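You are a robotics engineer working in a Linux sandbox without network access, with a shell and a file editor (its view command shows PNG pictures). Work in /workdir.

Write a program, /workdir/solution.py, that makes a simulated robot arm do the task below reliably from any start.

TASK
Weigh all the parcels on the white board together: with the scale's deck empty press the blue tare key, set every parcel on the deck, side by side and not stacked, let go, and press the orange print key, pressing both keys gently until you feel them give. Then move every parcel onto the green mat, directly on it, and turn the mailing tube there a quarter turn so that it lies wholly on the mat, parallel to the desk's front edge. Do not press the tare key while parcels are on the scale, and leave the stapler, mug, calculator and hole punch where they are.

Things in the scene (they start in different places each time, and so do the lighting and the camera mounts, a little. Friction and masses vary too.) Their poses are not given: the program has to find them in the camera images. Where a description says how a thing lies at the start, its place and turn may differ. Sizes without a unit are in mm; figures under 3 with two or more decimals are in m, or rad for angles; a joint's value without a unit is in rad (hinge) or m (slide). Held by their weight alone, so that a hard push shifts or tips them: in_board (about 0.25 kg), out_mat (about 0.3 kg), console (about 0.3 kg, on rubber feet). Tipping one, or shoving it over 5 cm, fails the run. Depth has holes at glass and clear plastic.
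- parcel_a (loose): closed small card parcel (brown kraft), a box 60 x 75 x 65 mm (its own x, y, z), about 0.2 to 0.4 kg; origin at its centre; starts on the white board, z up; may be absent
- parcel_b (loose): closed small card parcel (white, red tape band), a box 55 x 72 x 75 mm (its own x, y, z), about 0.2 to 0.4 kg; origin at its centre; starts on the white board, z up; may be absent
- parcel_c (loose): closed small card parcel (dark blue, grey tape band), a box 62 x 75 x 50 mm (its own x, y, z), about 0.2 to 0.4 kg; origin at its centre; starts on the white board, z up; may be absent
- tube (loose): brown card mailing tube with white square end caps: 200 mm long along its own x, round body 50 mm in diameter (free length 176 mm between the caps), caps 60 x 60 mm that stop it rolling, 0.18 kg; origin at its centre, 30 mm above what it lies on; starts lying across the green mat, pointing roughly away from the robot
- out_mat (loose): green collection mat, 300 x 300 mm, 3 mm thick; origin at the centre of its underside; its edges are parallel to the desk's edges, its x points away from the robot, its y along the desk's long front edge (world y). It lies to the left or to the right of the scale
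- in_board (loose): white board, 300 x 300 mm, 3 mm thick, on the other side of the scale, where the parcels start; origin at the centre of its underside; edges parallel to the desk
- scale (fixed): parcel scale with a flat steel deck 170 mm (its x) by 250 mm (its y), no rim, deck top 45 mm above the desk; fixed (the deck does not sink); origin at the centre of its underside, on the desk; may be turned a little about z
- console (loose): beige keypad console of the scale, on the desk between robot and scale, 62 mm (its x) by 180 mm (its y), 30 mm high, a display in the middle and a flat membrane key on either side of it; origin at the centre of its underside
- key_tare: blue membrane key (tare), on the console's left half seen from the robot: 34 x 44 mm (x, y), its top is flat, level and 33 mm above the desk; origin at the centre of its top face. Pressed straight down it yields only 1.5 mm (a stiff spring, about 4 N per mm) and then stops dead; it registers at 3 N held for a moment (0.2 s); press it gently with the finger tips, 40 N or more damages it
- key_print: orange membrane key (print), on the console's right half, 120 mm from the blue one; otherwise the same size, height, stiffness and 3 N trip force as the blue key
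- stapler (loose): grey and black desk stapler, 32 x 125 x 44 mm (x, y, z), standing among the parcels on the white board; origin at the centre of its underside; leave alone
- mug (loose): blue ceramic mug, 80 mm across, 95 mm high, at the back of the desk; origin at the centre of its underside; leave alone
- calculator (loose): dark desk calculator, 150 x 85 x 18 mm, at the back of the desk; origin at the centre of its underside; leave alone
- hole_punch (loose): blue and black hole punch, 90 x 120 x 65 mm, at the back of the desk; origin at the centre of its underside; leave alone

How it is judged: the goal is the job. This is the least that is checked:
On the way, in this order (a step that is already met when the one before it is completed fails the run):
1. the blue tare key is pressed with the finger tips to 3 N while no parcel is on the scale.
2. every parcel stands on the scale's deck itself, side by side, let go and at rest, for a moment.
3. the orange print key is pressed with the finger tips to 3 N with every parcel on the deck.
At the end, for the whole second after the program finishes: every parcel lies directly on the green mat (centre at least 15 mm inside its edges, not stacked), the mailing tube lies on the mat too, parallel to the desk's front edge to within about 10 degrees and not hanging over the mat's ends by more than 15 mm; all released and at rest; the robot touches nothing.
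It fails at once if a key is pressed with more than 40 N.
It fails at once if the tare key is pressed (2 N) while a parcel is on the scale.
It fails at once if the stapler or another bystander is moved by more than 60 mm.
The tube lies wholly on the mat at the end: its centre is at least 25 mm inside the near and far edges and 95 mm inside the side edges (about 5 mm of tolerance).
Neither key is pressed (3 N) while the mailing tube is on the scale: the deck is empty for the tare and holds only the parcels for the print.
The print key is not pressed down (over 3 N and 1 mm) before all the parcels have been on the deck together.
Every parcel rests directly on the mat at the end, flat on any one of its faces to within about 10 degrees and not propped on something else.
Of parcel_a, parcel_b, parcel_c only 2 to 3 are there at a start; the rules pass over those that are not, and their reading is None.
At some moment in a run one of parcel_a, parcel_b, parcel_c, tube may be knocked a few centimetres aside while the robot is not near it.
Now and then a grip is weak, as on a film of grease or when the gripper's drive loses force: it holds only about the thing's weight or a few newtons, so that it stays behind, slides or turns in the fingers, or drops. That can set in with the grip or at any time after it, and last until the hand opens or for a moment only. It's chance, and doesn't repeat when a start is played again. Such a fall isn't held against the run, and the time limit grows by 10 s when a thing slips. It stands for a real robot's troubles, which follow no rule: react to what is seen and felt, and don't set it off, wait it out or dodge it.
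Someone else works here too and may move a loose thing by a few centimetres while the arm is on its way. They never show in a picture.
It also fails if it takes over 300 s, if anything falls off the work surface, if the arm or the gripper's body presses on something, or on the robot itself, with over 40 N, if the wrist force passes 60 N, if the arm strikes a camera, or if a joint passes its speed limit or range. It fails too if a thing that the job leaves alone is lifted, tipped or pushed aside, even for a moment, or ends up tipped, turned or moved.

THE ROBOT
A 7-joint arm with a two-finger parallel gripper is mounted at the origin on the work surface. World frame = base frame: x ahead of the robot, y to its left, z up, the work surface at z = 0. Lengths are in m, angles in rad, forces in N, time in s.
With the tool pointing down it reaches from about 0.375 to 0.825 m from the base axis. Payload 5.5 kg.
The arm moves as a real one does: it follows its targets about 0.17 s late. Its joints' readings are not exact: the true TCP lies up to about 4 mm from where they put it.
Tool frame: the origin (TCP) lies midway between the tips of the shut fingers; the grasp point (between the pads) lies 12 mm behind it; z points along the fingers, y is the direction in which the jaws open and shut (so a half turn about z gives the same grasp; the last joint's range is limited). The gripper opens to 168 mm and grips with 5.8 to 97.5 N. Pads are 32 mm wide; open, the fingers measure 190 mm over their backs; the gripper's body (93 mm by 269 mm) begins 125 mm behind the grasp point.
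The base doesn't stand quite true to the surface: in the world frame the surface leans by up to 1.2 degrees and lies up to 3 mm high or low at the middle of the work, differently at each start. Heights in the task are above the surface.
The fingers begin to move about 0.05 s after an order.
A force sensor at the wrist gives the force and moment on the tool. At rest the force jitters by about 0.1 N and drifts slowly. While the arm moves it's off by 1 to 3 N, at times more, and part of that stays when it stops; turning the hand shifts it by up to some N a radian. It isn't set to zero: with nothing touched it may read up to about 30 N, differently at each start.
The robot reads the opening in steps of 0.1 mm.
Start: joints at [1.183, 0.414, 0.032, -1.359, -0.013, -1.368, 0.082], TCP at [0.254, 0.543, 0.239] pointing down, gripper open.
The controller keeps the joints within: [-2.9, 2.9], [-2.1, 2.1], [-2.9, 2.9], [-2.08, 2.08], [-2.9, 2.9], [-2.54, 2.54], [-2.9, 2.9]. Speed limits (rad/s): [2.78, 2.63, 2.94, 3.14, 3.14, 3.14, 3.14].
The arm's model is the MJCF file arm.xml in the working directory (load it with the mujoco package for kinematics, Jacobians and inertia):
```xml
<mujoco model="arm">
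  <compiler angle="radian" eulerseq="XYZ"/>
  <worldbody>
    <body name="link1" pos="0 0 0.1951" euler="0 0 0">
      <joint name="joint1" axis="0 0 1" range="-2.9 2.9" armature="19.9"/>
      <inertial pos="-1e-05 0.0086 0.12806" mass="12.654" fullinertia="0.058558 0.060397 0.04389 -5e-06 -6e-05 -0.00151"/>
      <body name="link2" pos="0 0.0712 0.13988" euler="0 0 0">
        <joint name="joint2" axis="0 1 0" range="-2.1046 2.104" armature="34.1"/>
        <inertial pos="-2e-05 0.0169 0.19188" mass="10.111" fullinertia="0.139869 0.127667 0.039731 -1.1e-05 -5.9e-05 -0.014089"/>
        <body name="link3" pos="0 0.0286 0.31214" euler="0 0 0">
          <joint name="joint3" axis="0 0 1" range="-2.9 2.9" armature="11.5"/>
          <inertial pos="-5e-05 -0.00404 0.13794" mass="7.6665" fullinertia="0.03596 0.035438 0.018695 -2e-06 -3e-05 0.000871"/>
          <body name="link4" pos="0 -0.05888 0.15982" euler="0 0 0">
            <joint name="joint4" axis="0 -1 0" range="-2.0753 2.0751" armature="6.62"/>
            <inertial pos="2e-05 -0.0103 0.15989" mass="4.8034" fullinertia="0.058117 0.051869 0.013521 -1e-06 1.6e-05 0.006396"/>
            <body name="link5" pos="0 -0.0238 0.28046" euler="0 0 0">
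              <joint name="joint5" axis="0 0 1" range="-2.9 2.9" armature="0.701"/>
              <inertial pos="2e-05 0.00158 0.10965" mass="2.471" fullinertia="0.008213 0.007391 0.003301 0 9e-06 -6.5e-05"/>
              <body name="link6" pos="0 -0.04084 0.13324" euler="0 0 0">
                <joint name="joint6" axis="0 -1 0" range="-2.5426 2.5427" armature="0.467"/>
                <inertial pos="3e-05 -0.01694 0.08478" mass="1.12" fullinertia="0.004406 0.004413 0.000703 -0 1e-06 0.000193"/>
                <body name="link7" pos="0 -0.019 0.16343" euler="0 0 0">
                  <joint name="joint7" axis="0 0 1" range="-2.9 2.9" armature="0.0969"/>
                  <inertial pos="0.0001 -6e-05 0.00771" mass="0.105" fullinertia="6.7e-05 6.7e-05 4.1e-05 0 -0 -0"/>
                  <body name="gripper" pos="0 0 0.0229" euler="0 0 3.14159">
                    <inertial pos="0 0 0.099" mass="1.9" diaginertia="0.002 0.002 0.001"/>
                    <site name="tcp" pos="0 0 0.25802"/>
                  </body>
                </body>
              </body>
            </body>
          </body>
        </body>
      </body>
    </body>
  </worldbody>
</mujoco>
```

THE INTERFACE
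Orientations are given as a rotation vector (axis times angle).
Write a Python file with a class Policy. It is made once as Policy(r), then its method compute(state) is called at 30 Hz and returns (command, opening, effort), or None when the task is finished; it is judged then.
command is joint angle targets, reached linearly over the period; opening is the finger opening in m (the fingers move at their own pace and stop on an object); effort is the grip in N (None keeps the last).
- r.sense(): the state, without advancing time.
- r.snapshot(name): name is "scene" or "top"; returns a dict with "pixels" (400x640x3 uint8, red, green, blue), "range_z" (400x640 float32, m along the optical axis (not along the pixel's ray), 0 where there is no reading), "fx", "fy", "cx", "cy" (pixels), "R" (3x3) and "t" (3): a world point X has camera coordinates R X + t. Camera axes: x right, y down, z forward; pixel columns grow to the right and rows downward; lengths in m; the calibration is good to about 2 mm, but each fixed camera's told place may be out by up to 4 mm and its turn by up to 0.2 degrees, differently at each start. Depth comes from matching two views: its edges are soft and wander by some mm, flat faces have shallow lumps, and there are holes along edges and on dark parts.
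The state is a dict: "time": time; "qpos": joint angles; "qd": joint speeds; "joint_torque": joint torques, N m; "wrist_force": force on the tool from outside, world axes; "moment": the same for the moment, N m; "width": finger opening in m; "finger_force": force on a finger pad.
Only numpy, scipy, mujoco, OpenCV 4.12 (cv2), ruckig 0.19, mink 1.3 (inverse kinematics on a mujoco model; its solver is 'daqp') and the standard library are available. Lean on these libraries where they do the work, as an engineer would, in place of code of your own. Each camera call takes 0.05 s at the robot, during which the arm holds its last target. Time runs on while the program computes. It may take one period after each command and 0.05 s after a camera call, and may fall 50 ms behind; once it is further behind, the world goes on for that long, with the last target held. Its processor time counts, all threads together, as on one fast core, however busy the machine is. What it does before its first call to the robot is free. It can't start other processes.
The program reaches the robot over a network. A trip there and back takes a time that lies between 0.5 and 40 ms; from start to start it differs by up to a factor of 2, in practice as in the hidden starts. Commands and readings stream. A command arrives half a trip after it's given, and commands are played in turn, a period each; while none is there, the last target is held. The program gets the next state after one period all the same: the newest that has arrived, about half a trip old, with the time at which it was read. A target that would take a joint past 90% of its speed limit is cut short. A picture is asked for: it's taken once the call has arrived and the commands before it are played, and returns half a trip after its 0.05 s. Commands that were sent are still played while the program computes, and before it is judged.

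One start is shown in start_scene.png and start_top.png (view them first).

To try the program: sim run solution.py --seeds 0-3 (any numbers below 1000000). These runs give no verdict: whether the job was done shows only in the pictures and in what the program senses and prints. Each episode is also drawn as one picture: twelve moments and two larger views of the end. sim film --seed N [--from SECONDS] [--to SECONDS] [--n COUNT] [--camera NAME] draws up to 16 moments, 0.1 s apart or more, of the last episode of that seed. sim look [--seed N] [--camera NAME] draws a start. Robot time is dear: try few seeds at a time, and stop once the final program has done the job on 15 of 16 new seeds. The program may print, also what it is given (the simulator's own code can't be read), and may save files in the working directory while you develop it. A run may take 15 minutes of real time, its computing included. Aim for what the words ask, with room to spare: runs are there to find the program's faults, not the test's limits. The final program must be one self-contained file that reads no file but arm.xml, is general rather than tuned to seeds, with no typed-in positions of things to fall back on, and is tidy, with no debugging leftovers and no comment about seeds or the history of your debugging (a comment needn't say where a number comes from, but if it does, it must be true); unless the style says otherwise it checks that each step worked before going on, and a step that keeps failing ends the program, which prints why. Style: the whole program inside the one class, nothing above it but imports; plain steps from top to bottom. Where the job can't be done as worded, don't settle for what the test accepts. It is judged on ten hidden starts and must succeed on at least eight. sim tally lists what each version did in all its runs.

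View /workdir/start_scene.png

View /workdir/start_top.png

```bash
cd /workdir; ls -la; cat arm.xml; sim --help; sim run --help; sim look --help; sim film --help; nproc; python -V
```

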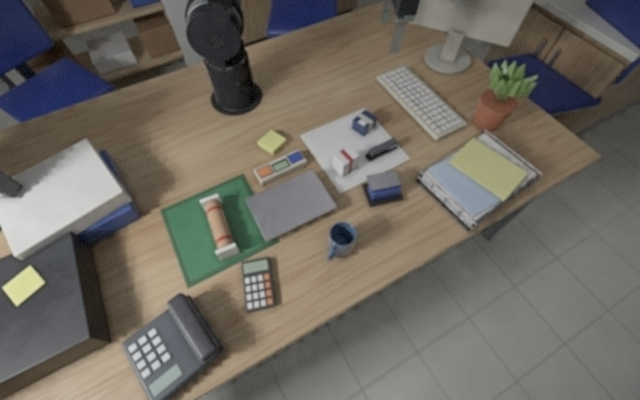

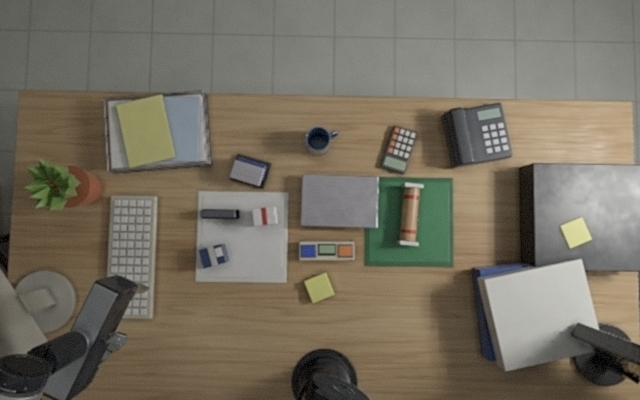

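```text
total 676
drwxr-xr-x  3 agent agent   4096 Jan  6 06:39 .
drwxr-xr-x 23 root  root    4096 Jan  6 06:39 ..
-rw-r--r--  1 agent agent   2422 Jan  1  1970 arm.xml
drwxr-xr-x  2 agent agent   4096 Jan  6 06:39 pics
-rw-r--r--  1 agent agent 339950 Jan  1  1970 start_scene.png
-rw-r--r--  1 agent agent 334268 Jan  1  1970 start_top.png
<mujoco model="arm">
  <compiler angle="radian" eulerseq="XYZ"/>
  <worldbody>
    <body name="link1" pos="0 0 0.1951" euler="0 0 0">
      <joint name="joint1" axis="0 0 1" range="-2.9 2.9" armature="19.9"/>
      <inertial pos="-1e-05 0.0086 0.12806" mass="12.654" fullinertia="0.058558 0.060397 0.04389 -5e-06 -6e-05 -0.00151"/>
      <body name="link2" pos="0 0.0712 0.13988" euler="0 0 0">
        <joint name="joint2" axis="0 1 0" range="-2.1046 2.104" armature="34.1"/>
        <inertial pos="-2e-05 0.0169 0.19188" mass="10.111" fullinertia="0.139869 0.127667 0.039731 -1.1e-05 -5.9e-05 -0.014089"/>
        <body name="link3" pos="0 0.0286 0.31214" euler="0 0 0">
          <joint name="joint3" axis="0 0 1" range="-2.9 2.9" armature="11.5"/>
          <inertial pos="-5e-05 -0.00404 0.13794" mass="7.6665" fullinertia="0.03596 0.035438 0.018695 -2e-06 -3e-05 0.000871"/>
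          <body name="link4" pos="0 -0.05888 0.15982" euler="0 0 0">
            <joint name="joint4" axis="0 -1 0" range="-2.0753 2.0751" armature="6.62"/>
            <inertial pos="2e-05 -0.0103 0.15989" mass="4.8034" fullinertia="0.058117 0.051869 0.013521 -1e-06 1.6e-05 0.006396"/>
            <body name="link5" pos="0 -0.0238 0.28046" euler="0 0 0">
              <joint name="joint5" axis="0 0 1" range="-2.9 2.9" armature="0.701"/>
              <inertial pos="2e-05 0.00158 0.10965" mass="2.471" fullinertia="0.008213 0.007391 0.003301 0 9e-06 -6.5e-05"/>
              <body name="link6" pos="0 -0.04084 0.13324" euler="0 0 0">
                <joint name="joint6" axis="0 -1 0" range="-2.5426 2.5427" armature="0.467"/>
                <inertial pos="3e-05 -0.01694 0.08478" mass="1.12" fullinertia="0.004406 0.004413 0.000703 -0 1e-06 0.000193"/>
                <body name="link7" pos="0 -0.019 0.16343" euler="0 0 0">
                  <joint name="joint7" axis="0 0 1" range="-2.9 2.9" armature="0.0969"/>
                  <inertial pos="0.0001 -6e-05 0.00771" mass="0.105" fullinertia="6.7e-05 6.7e-05 4.1e-05 0 -0 -0"/>
                  <body name="gripper" pos="0 0 0.0229" euler="0 0 3.14159">
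                    <inertial pos="0 0 0.099" mass="1.9" diaginertia="0.002 0.002 0.001"/>
                    <site name="tcp" pos="0 0 0.25802"/>
                  </body>
                </body>
              </body>
            </body>
          </body>
        </body>
      </body>
    </body>
  </worldbody>
</mujoco>usage: sim [-h] {run,look,film,tally} ...

positional arguments:
  {run,look,film,tally}

options:
  -h, --help            show this help message and exit
usage: sim run [-h] [--seeds SEEDS] [--film] program

positional arguments:
  program

options:
  -h, --help     show this help message and exit
  --seeds SEEDS
  --film
usage: sim look [-h] [--seed SEED] [--camera CAMERA]

options:
  -h, --help       show this help message and exit
  --seed SEED
  --camera CAMERA
usage: sim film [-h] [--seed SEED] [--from START] [--to STOP] [--n N]
                [--camera CAMERA]

options:
  -h, --help       show this help message and exit
  --seed SEED
  --from START
  --to STOP
  --n N
  --camera CAMERA
4
Python 3.13.15
```

```bash
cd /workdir; mkdir -p data; cat > grab.py <<'E'
import numpy as np, pickle, os, time
class Policy:
    def __init__(s, r):
        s.r=r
    def compute(s, st):
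        out={'st':st}
        for n in ('top','scene'):
            out[n]=[s.r.snapshot(n) for _ in range(3)]
        fn='data/g_%d.pkl'%len([f for f in os.listdir('data') if f.startswith('g_')])
        fn='data/g_%d.pkl'%time.time_ns()
        pickle.dump(out,open(fn,'wb')); print(fn, st, s.r.sense()['time'])
        return None
E
time sim run grab.py --seeds 0-7; ls -la data pics
```

```text
seed 0: ran (1.67 s)
  peaks (forces smoothed over 0.04 s; joint_speed as a share of its limit): {'wrist_N': 0.07, 'joint_speed': 0.0}
  printed:
    data/g_1799217589715436842.pkl {'time': 0.0, 'qpos': array([ 1.18250029,  0.41456819,  0.0321551 , -1.35975489, -0.01312313,
           -1.3684007 ,  0.08150243]), 'qd': array([-5.77416530e-04, -3.36590568e-04, -7.28921979e-04, -8.94296094e-05,
            2.99002877e-04,  1.03284660e-03, -2.88513620e-04]), 'joint_torque': array([-1.64503495e-01, -9.04337337e+01, -3.85074825e+00,  2.89672692e+01,
           -2.21170807e+00, -3.47564176e-02,  7.42091433e-03]), 'wrist_force': array([  7.59086195,  14.84557987, -24.88267228]), 'moment': array([ 0.34589083, -0.43920768, -0.1579872 ]), 'finger_force': 0.0, 'width': 0.167684} 0.3667
seed 1: ran (1.66 s)
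  peaks (forces smoothed over 0.04 s; joint_speed as a share of its limit): {'wrist_N': 0.08, 'joint_speed': 0.0}
  printed:
    data/g_1799217589844323401.pkl {'time': 0.0, 'qpos': array([ 1.18251196,  0.41455766,  0.03215604, -1.3597565 , -0.01311967,
           -1.36840469,  0.08149923]), 'qd': array([-5.59315751e-04,  3.09337142e-05,  6.95918696e-04,  8.23714798e-04,
            2.00784925e-04, -8.51624616e-05,  2.19039405e-04]), 'joint_torque': array([-1.21977550e+00, -8.86140968e+01, -4.03700633e+00,  2.91750454e+01,
           -1.84790456e+00,  7.46187132e-02,  7.37020015e-03]), 'wrist_force': array([  2.28146336, -13.9702405 ,  -6.41140995]), 'moment': array([-0.14814787,  0.05306296, -0.18081541]), 'finger_force': 0.0, 'width': 0.167684} 0.3583
seed 2: ran (1.67 s)
  peaks (forces smoothed over 0.04 s; joint_speed as a share of its limit): {'wrist_N': 0.07, 'joint_speed': 0.0}
  printed:
    data/g_1799217589618441433.pkl {'time': 0.0, 'qpos': array([ 1.18250099,  0.41457202,  0.03215338, -1.35975178, -0.01312497,
           -1.36839357,  0.08150042]), 'qd': array([ 0.00044834,  0.00016618,  0.0003997 , -0.00060951,  0.00040494,
            0.00043592,  0.00011612]), 'joint_torque': array([ 9.05697037e-02, -9.08359351e+01, -3.81309550e+00,  3.52491574e+01,
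           -1.76238252e+00, -5.86994253e-02, -1.32256237e-03]), 'wrist_force': array([ -0.5652609 ,  -5.47356543, -21.30507293]), 'moment': array([ 0.21052125,  0.27992574, -0.07849552]), 'finger_force': 0.0, 'width': 0.167684} 0.3667
seed 3: ran (1.69 s)
  peaks (forces smoothed over 0.04 s; joint_speed as a share of its limit): {'wrist_N': 0.13, 'joint_speed': 0.0}
  printed:
    data/g_1799217589987192409.pkl {'time': 0.0, 'qpos': array([ 1.18248776,  0.414571  ,  0.03214428, -1.35975228, -0.01312587,
           -1.36839605,  0.08150062]), 'qd': array([ 7.53080684e-05,  3.59137560e-04, -3.19251497e-04, -4.63645067e-04,
           -2.76855518e-04, -1.71901073e-04, -6.24904906e-05]), 'joint_torque': array([ 1.35180596e+00, -9.06859778e+01, -3.21624656e+00,  3.52573023e+01,
           -1.65266319e+00, -4.17338318e-02,  9.07328121e-03]), 'wrist_force': array([ 6.95171568, -0.13478739,  0.44052953]), 'moment': array([-0.00056347, -0.09323953, -0.05075432]), 'finger_force': 0.0, 'width': 0.167684} 0.3833
seed 4: ran (1.66 s)
  peaks (forces smoothed over 0.04 s; joint_speed as a share of its limit): {'wrist_N': 0.11, 'joint_speed': 0.0}
  printed:
    data/g_1799217599145575390.pkl {'time': 0.0, 'qpos': array([ 1.18250855,  0.41455755,  0.03215402, -1.35975156, -0.01312073,
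           -1.3684058 ,  0.08149768]), 'qd': array([-2.18176889e-04, -2.04349188e-04, -2.25834078e-04,  6.96265003e-05,
            2.75188874e-04, -4.11209366e-04, -2.51151245e-04]), 'joint_torque': array([-8.53253113e-01, -8.85914934e+01, -3.87475230e+00,  3.55190276e+01,
           -2.26352998e+00,  8.65199047e-02, -3.26561374e-03]), 'wrist_force': array([-17.18009528,  -1.33972217,  -5.25258433]), 'moment': array([ 0.02522672,  0.53049994, -0.18856994]), 'finger_force': 0.0, 'width': 0.167684} 0.3583
seed 5: ran (1.67 s)
  peaks (forces smoothed over 0.04 s; joint_speed as a share of its limit): {'wrist_N': 0.08, 'joint_speed': 0.0}
  printed:
    data/g_1799217599063288794.pkl {'time': 0.0, 'qpos': array([ 1.1825026 ,  0.41457155,  0.03215503, -1.359754  , -0.01312172,
           -1.3683969 ,  0.08149718]), 'qd': array([-0.00021654, -0.00062313,  0.00010672, -0.0003555 ,  0.00037853,
           -0.00082539, -0.00028632]), 'joint_torque': array([-2.14904818e-01, -9.10053213e+01, -3.97149946e+00,  3.52168490e+01,
           -2.22814767e+00, -7.15691227e-02,  1.08011272e-02]), 'wrist_force': array([  3.50362281, -17.50010896,  -3.38330978]), 'moment': array([-1.05429251, -0.34869064,  0.72320029]), 'finger_force': 0.0, 'width': 0.167684} 0.3667
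seed 6: ran (1.69 s)
  peaks (forces smoothed over 0.04 s; joint_speed as a share of its limit): {'wrist_N': 0.08, 'joint_speed': 0.0}
  printed:
    data/g_1799217599389268153.pkl {'time': 0.0, 'qpos': array([ 1.18250862,  0.41455967,  0.03215631, -1.35975581, -0.01312188,
           -1.36840131,  0.0814996 ]), 'qd': array([ 8.10197420e-06, -3.18234740e-04, -2.59468875e-05,  1.44168319e-05,
           -1.91912546e-04,  2.80367249e-04,  1.14007447e-04]), 'joint_torque': array([-1.08320398e+00, -8.91521393e+01, -4.06826074e+00,  2.91083788e+01,
           -2.30218522e+00,  4.10097042e-02,  1.72080065e-03]), 'wrist_force': array([-7.85505109, 19.67452754,  2.21129258]), 'moment': array([0.51397484, 0.19674755, 0.0757046 ]), 'finger_force': 0.0, 'width': 0.167684} 0.3833
seed 7: ran (1.67 s)
  peaks (forces smoothed over 0.04 s; joint_speed as a share of its limit): {'wrist_N': 0.03, 'joint_speed': 0.0}
  printed:
    data/g_1799217599918075493.pkl {'time': 0.0, 'qpos': array([ 1.18249455,  0.41458063,  0.03215086, -1.35975456, -0.01312444,
           -1.36839512,  0.08149957]), 'qd': array([ 3.30148123e-05, -5.33412001e-05,  4.60833179e-04, -7.19570847e-04,
            2.64320767e-04,  7.46234234e-04, -3.91618459e-04]), 'joint_torque': array([ 5.04678134e-01, -7.17499351e+01, -3.70732456e+00,  3.52029658e+01,
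           -1.73686577e+00, -9.43462923e-02,  8.10800728e-03]), 'wrist_force': array([  4.11887011, -13.83294001,   1.56218462]), 'moment': array([-0.30089321, -0.08634154,  0.00330662]), 'finger_force': 0.0, 'width': 0.167684} 0.375
8 run
data:
total 84040
drwxr-xr-x 2 agent agent     4096 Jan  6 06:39 .
drwxr-xr-x 4 agent agent     4096 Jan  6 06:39 ..
-rw-r--r-- 1 agent agent 10754575 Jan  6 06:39 g_1799217589618441433.pkl
-rw-r--r-- 1 agent agent 10754575 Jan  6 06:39 g_1799217589715436842.pkl
-rw-r--r-- 1 agent agent 10754575 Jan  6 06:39 g_1799217589844323401.pkl
-rw-r--r-- 1 agent agent 10754575 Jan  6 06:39 g_1799217589987192409.pkl
-rw-r--r-- 1 agent agent 10754575 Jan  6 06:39 g_1799217599063288794.pkl
-rw-r--r-- 1 agent agent 10754575 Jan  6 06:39 g_1799217599145575390.pkl
-rw-r--r-- 1 agent agent 10754575 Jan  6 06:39 g_1799217599389268153.pkl
-rw-r--r-- 1 agent agent 10754575 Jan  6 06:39 g_1799217599918075493.pkl

pics:
total 8
drwxr-xr-x 2 agent agent 4096 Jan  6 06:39 .
drwxr-xr-x 4 agent agent 4096 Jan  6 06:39 ..

real	0m19.478s
user	0m0.064s
sys	0m0.013s
```

```bash
cd /workdir/data; mv g_1799217589715436842.pkl s0.pkl; mv g_1799217589844323401.pkl s1.pkl; mv g_1799217589618441433.pkl s2.pkl; mv g_1799217589987192409.pkl s3.pkl; mv g_1799217599145575390.pkl s4.pkl; mv g_1799217599063288794.pkl s5.pkl; mv g_1799217599389268153.pkl s6.pkl; mv g_1799217599918075493.pkl s7.pkl; cd ..
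cat > v1.py <<'E'
import pickle,numpy as np,cv2
np.set_printoptions(precision=4,suppress=True)
rows=[]
for i in range(8):
    d=pickle.load(open(f'data/s{i}.pkl','rb'))
    for n in ('top','scene'):
        s=d[n][0]
        print(i,n,s['fx'],s['fy'],s['cx'],s['cy'],-s['R'].T@s['t'],s['R'][2], np.std((d[n][0]['range_z']-d[n][1]['range_z'])[(d[n][0]['range_z']>0)&(d[n][1]['range_z']>0)]),np.std(d[n][0]['pixels'].astype(float)-d[n][1]['pixels']))
    rows.append(cv2.resize(d['top'][0]['pixels'][110:320,160:490,::-1],None,fx=2,fy=2,interpolation=cv2.INTER_CUBIC))
cv2.imwrite('a.png',np.vstack([np.hstack(rows[i:i+2]) for i in range(0,8,2)]))
E
python v1.py
```

View /workdir/a.png

```text
0 top 438.7349749778489 438.7349749778489 318.99516009613086 195.26427743939087 [0.5052 0.0078 1.4646] [ 0.0822  0.009  -0.9966] 0.0073469426 2.7344462520698625
0 scene 327.0556072032278 327.0556072032278 317.8921302194306 195.05115324970882 [ 1.0739 -0.2208  0.9843] [-0.4332  0.2385 -0.8692] 0.0061617205 2.393331416686627
1 top 438.7349749778489 438.7349749778489 318.99516009613086 195.26427743939087 [0.5143 0.0356 1.4865] [ 0.0735 -0.0009 -0.9973] 0.0076868352 2.9608956777702597
1 scene 327.0556072032278 327.0556072032278 317.8921302194306 195.05115324970882 [ 1.0911 -0.2308  0.9404] [-0.457   0.2626 -0.8498] 0.006329151 2.67832496240586
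2 top 438.7349749778489 438.7349749778489 318.99516009613086 195.26427743939087 [0.4941 0.0312 1.4869] [ 0.0899 -0.0066 -0.9959] 0.007483847 2.952981358040237
2 scene 327.0556072032278 327.0556072032278 317.8921302194306 195.05115324970882 [ 1.0901 -0.2188  0.9699] [-0.4383  0.2252 -0.8702] 0.005802469 2.485340860532446
3 top 438.7349749778489 438.7349749778489 318.99516009613086 195.26427743939087 [0.4831 0.0264 1.4845] [ 0.0819  0.0144 -0.9965] 0.007790011 2.903233457661052
3 scene 327.0556072032278 327.0556072032278 317.8921302194306 195.05115324970882 [ 1.0727 -0.2268  0.9789] [-0.422   0.2323 -0.8763] 0.0063358196 2.5221096475072624
4 top 438.7349749778489 438.7349749778489 318.99516009613086 195.26427743939087 [0.5079 0.0264 1.4934] [ 0.0811  0.0091 -0.9967] 0.008094121 2.8619571725697837
4 scene 327.0556072032278 327.0556072032278 317.8921302194306 195.05115324970882 [ 1.1013 -0.1921  0.9694] [-0.4703  0.2291 -0.8522] 0.0061794627 2.4387983350180167
5 top 438.7349749778489 438.7349749778489 318.99516009613086 195.26427743939087 [0.4991 0.0211 1.4753] [ 0.0778  0.0021 -0.997 ] 0.0075167366 3.0378769905468097
5 scene 327.0556072032278 327.0556072032278 317.8921302194306 195.05115324970882 [ 1.0793 -0.24    0.9656] [-0.4304  0.256  -0.8656] 0.0062069674 2.692253917657747
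6 top 438.7349749778489 438.7349749778489 318.99516009613086 195.26427743939087 [0.5477 0.0148 1.4805] [ 0.0546  0.0022 -0.9985] 0.0072107366 3.0724075948724114
6 scene 327.0556072032278 327.0556072032278 317.8921302194306 195.05115324970882 [ 1.0886 -0.2207  0.9722] [-0.4462  0.2487 -0.8597] 0.0065086987 2.724039175326034
7 top 438.7349749778489 438.7349749778489 318.99516009613086 195.26427743939087 [0.4732 0.0017 1.4681] [ 0.1007  0.0294 -0.9945] 0.0074533387 2.819087795260916
7 scene 327.0556072032278 327.0556072032278 317.8921302194306 195.05115324970882 [ 1.0594 -0.2441  0.948 ] [-0.4257  0.2545 -0.8684] 0.0059278053 2.429881222145788
```

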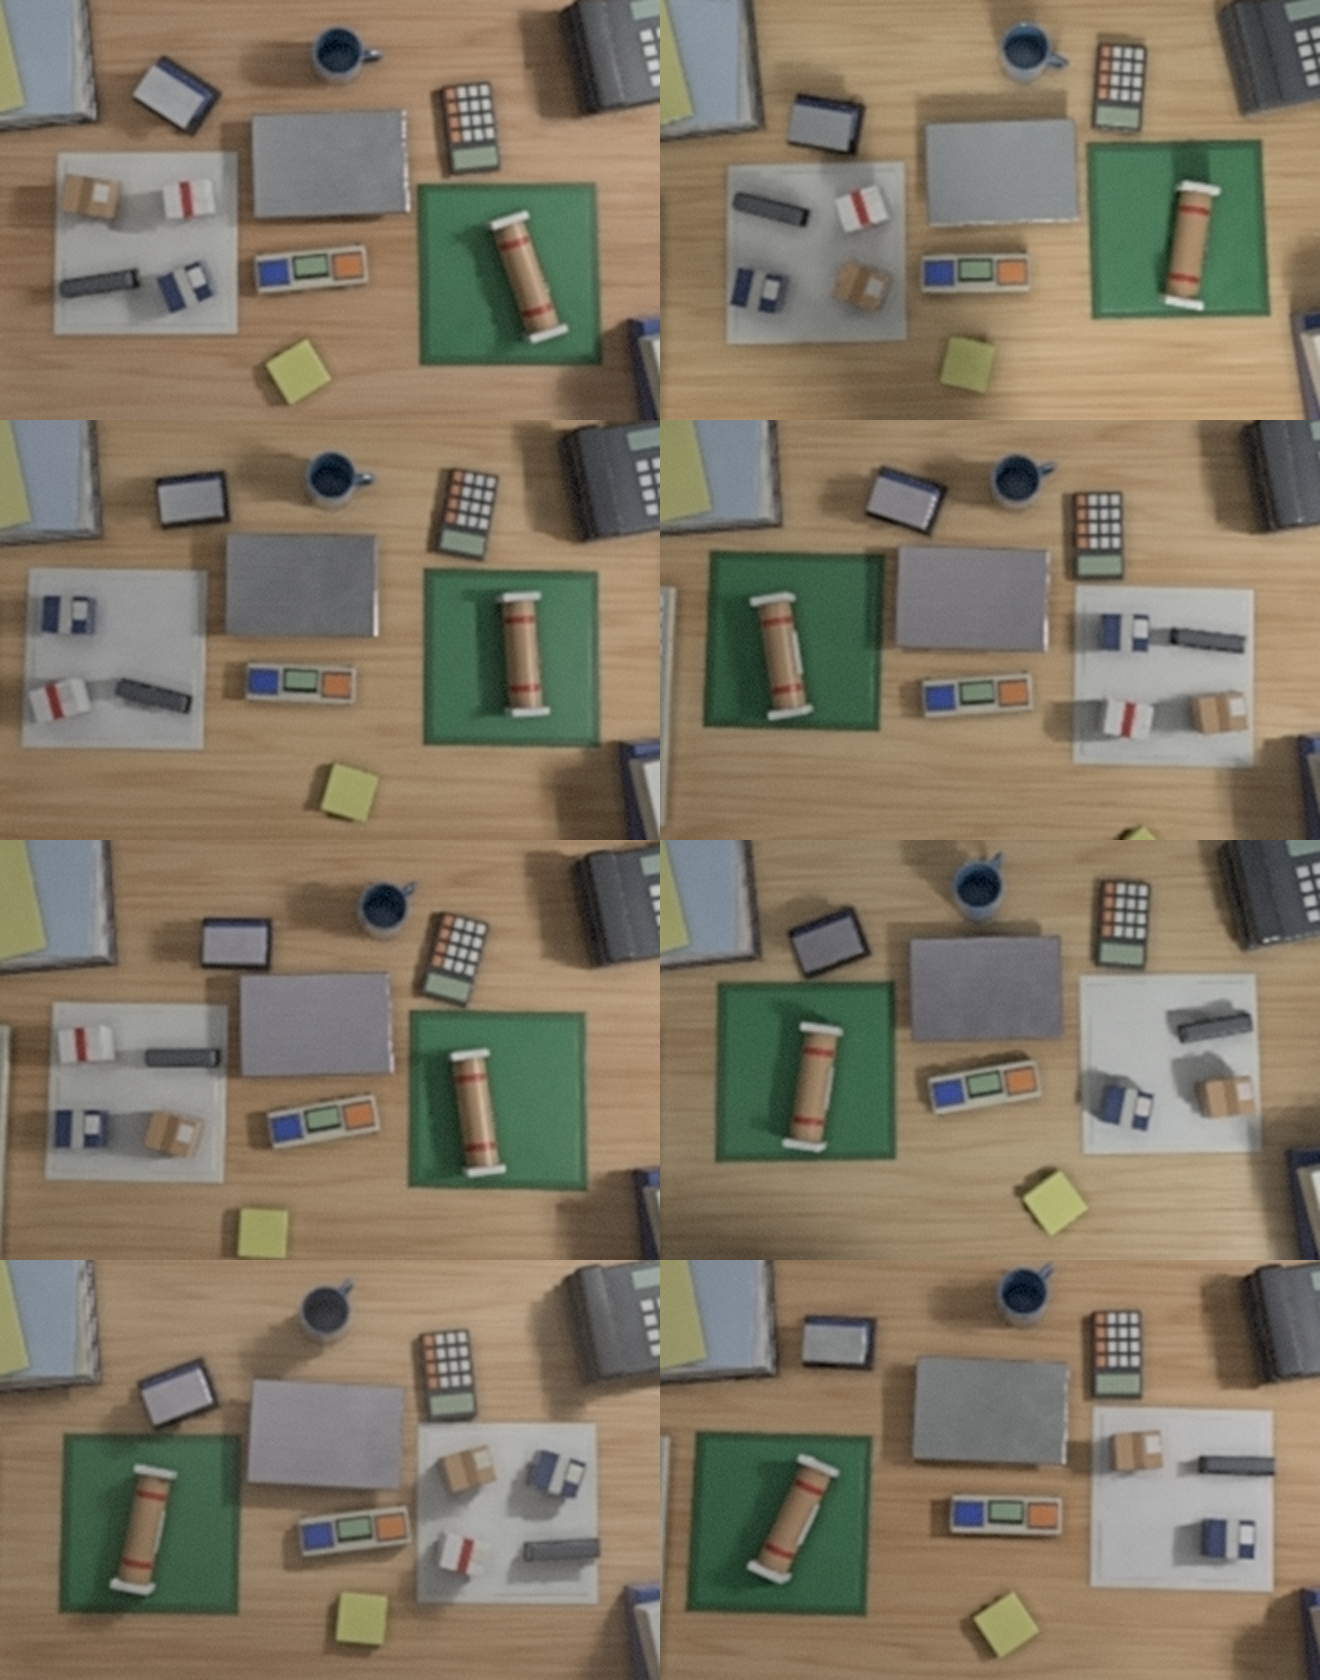

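```bash
cd /workdir; cat > v2.py <<'E'
import pickle,numpy as np,cv2,sys
np.set_printoptions(precision=4,suppress=True)
def cloud(ss):
    s=ss[0]; Z=np.stack([x['range_z'] for x in ss]); n=(Z>0).sum(0); z=Z.sum(0)/np.maximum(n,1)
    v,u=np.mgrid[:400,:640]
    P=np.dstack([(u-s['cx'])/s['fx']*z,(v-s['cy'])/s['fy']*z,z])
    return (P-s['t'])@s['R'],n>0,np.mean([x['pixels'] for x in ss],0)
rows=[]
for i in (0,4):
    d=pickle.load(open(f'data/s{i}.pkl','rb'))
    for n,crop in (('top',np.s_[110:320,160:490]),('scene',np.s_[90:300,130:460])):
        P,ok,c=cloud(d[n])
        h=cv2.applyColorMap(np.clip((P[...,2]+.02)/.12*255,0,255).astype(np.uint8),cv2.COLORMAP_TURBO);h[~ok]=0
        rows.append(np.hstack([cv2.resize(a[crop],None,fx=2.5,fy=2.5,interpolation=cv2.INTER_NEAREST) for a in (c[...,::-1].astype(np.uint8),h)]))
cv2.imwrite('a.png',np.vstack(rows))
E
python v2.py
```

View /workdir/a.png

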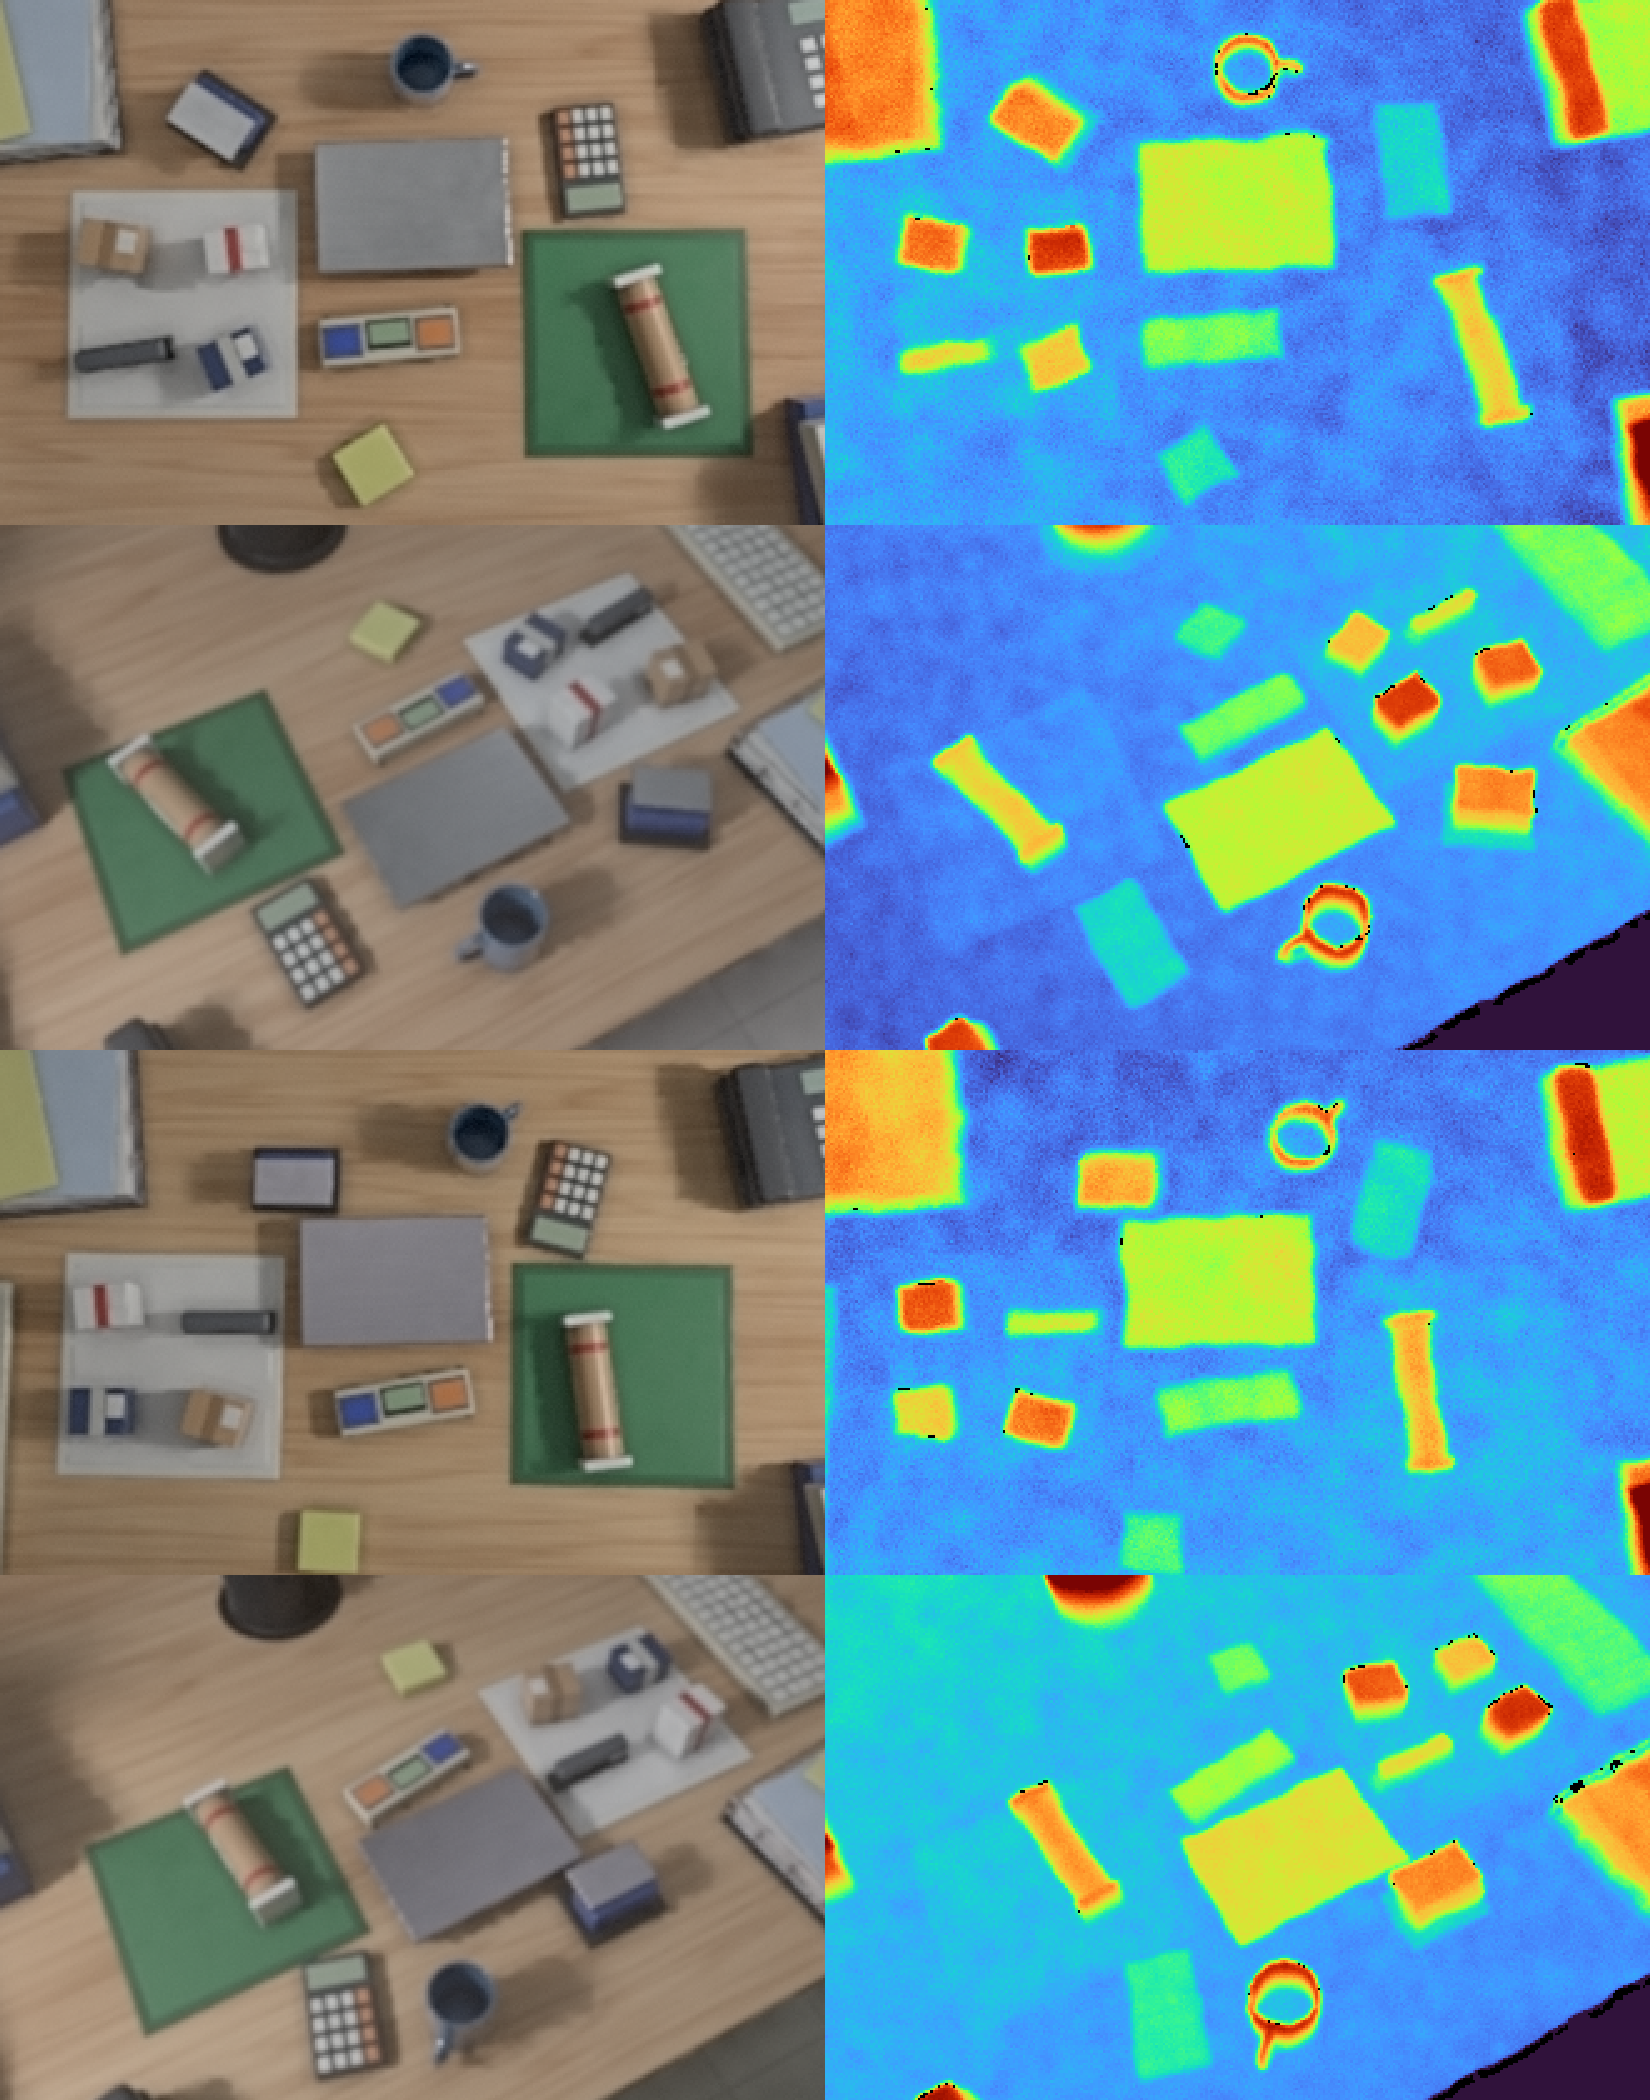

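```bash
cd /workdir; cat > v3.py <<'E'
import pickle,numpy as np,cv2,mujoco
np.set_printoptions(precision=4,suppress=True)
m=mujoco.MjModel.from_xml_path('arm.xml');d=mujoco.MjData(m)
d.qpos[:]=[1.183, 0.414, 0.032, -1.359, -0.013, -1.368, 0.082];mujoco.mj_kinematics(m,d);print(d.site_xpos,d.site_xmat.reshape(3,3))
def cloud(ss):
    s=ss[0]; Z=np.stack([x['range_z'] for x in ss]); n=(Z>0).sum(0); z=Z.sum(0)/np.maximum(n,1)
    v,u=np.mgrid[:400,:640]
    P=np.dstack([(u-s['cx'])/s['fx']*z,(v-s['cy'])/s['fy']*z,z])
    return (P-s['t'])@s['R'],n>0,np.mean([x['pixels'] for x in ss],0)
ims=[]
for i in range(8):
    D=pickle.load(open(f'data/s{i}.pkl','rb'))
    for n in ('top','scene'):
        P,ok,c=cloud(D[n]); p=P[ok]; p=p[(p[:,0]>.2)&(p[:,0]<.9)&(abs(p[:,1])<.6)]
        A=np.c_[p[:,0]-.55,p[:,1],np.ones(len(p))];co=np.zeros(3)
        for tol in (.02,.012,.008,.006,.005):
            k=abs(p[:,2]-A@co)<tol; co=np.linalg.lstsq(A[k],p[k,2],rcond=None)[0]
        h=p[:,2]-A@co
        dk=(abs(h-.045)<.008)&(abs(p[:,0]-.7)<.06)&(abs(p[:,1])<.08)
        print(i,n,co,h[k].std().round(4),np.median(h[dk]).round(4))
        if i in(0,5) and n=='top':
            im=cv2.applyColorMap(np.clip(P[...,2]/.4*255,0,255).astype(np.uint8),cv2.COLORMAP_TURBO)
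            for y in np.arange(-.8,.81,.2):
                im[(abs(P[...,1]-y)<.002)]=255
            for x in np.arange(.2,1.01,.2):
                im[(abs(P[...,0]-x)<.002)]=255
            ims.append(cv2.resize(im,None,fx=2,fy=2))
cv2.imwrite('a.png',np.vstack(ims))
E
python v3.py; python -c "
import mink,inspect,ruckig
print(inspect.signature(mink.solve_ik));print(inspect.signature(mink.FrameTask.__init__));print(dir(ruckig))"
```

View /workdir/a.png

```text
[[0.2542 0.5439 0.2386]] [[ 0.424   0.9056  0.0002]
 [ 0.9056 -0.424   0.0008]
 [ 0.0008 -0.0002 -1.    ]]
0 top [-0.0019  0.0121  0.0015] 0.0024 0.0442
0 scene [-0.0056  0.014   0.0023] 0.002 0.0444
1 top [-0.0169  0.0025 -0.001 ] 0.0024 0.045
1 scene [-0.0164  0.0009 -0.0007] 0.002 0.0447
2 top [0.006  0.0142 0.0056] 0.0024 0.0449
2 scene [ 0.0032  0.0181 -0.0028] 0.002 0.0438
3 top [ 0.019   0.0045 -0.0072] 0.0024 0.0444
3 scene [0.0204 0.0053 0.0012] 0.002 0.0441
4 top [-0.0138 -0.0038  0.0026] 0.0024 0.0447
4 scene [-0.0145 -0.0022  0.0078] 0.002 0.0434
5 top [-0.      0.0181 -0.0007] 0.0024 0.0447
5 scene [-0.0026  0.0165 -0.0024] 0.002 0.0443
6 top [-0.0139 -0.0003  0.0011] 0.0024 0.044
6 scene [-0.0141  0.0034  0.0029] 0.002 0.0441
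7 top [ 0.0114  0.0162 -0.0012] 0.0024 0.0443
7 scene [0.0064 0.0175 0.0037] 0.0021 0.0439
(configuration: mink.configuration.Configuration, tasks: Sequence[mink.tasks.task.BaseTask], dt: float, solver: str, damping: float = 1e-12, safety_break: bool = False, limits: Optional[Sequence[mink.limits.limit.Limit]] = None, constraints: Optional[Sequence[mink.tasks.task.Task]] = None, **kwargs) -> numpy.ndarray
(self, frame_name: 'str | int', frame_type: 'str', position_cost: 'npt.ArrayLike', orientation_cost: 'npt.ArrayLike', gain: 'float' = 1.0, lm_damping: 'float' = 0.0)
['Bound', 'BrakeProfile', 'Continuous', 'ControlInterface', 'Discrete', 'DurationDiscretization', 'Error', 'ErrorExecutionTimeCalculation', 'ErrorInvalidInput', 'ErrorPositionalLimits', 'ErrorSynchronizationCalculation', 'Finished', 'InputParameter', 'No', 'OutputParameter', 'Phase', 'Position', 'Profile', 'Result', 'Ruckig', 'RuckigError', 'Synchronization', 'Time', 'TimeIfNecessary', 'Trajectory', 'Velocity', 'Working', '__doc__', '__file__', '__loader__', '__name__', '__package__', '__spec__', '__version__']
```

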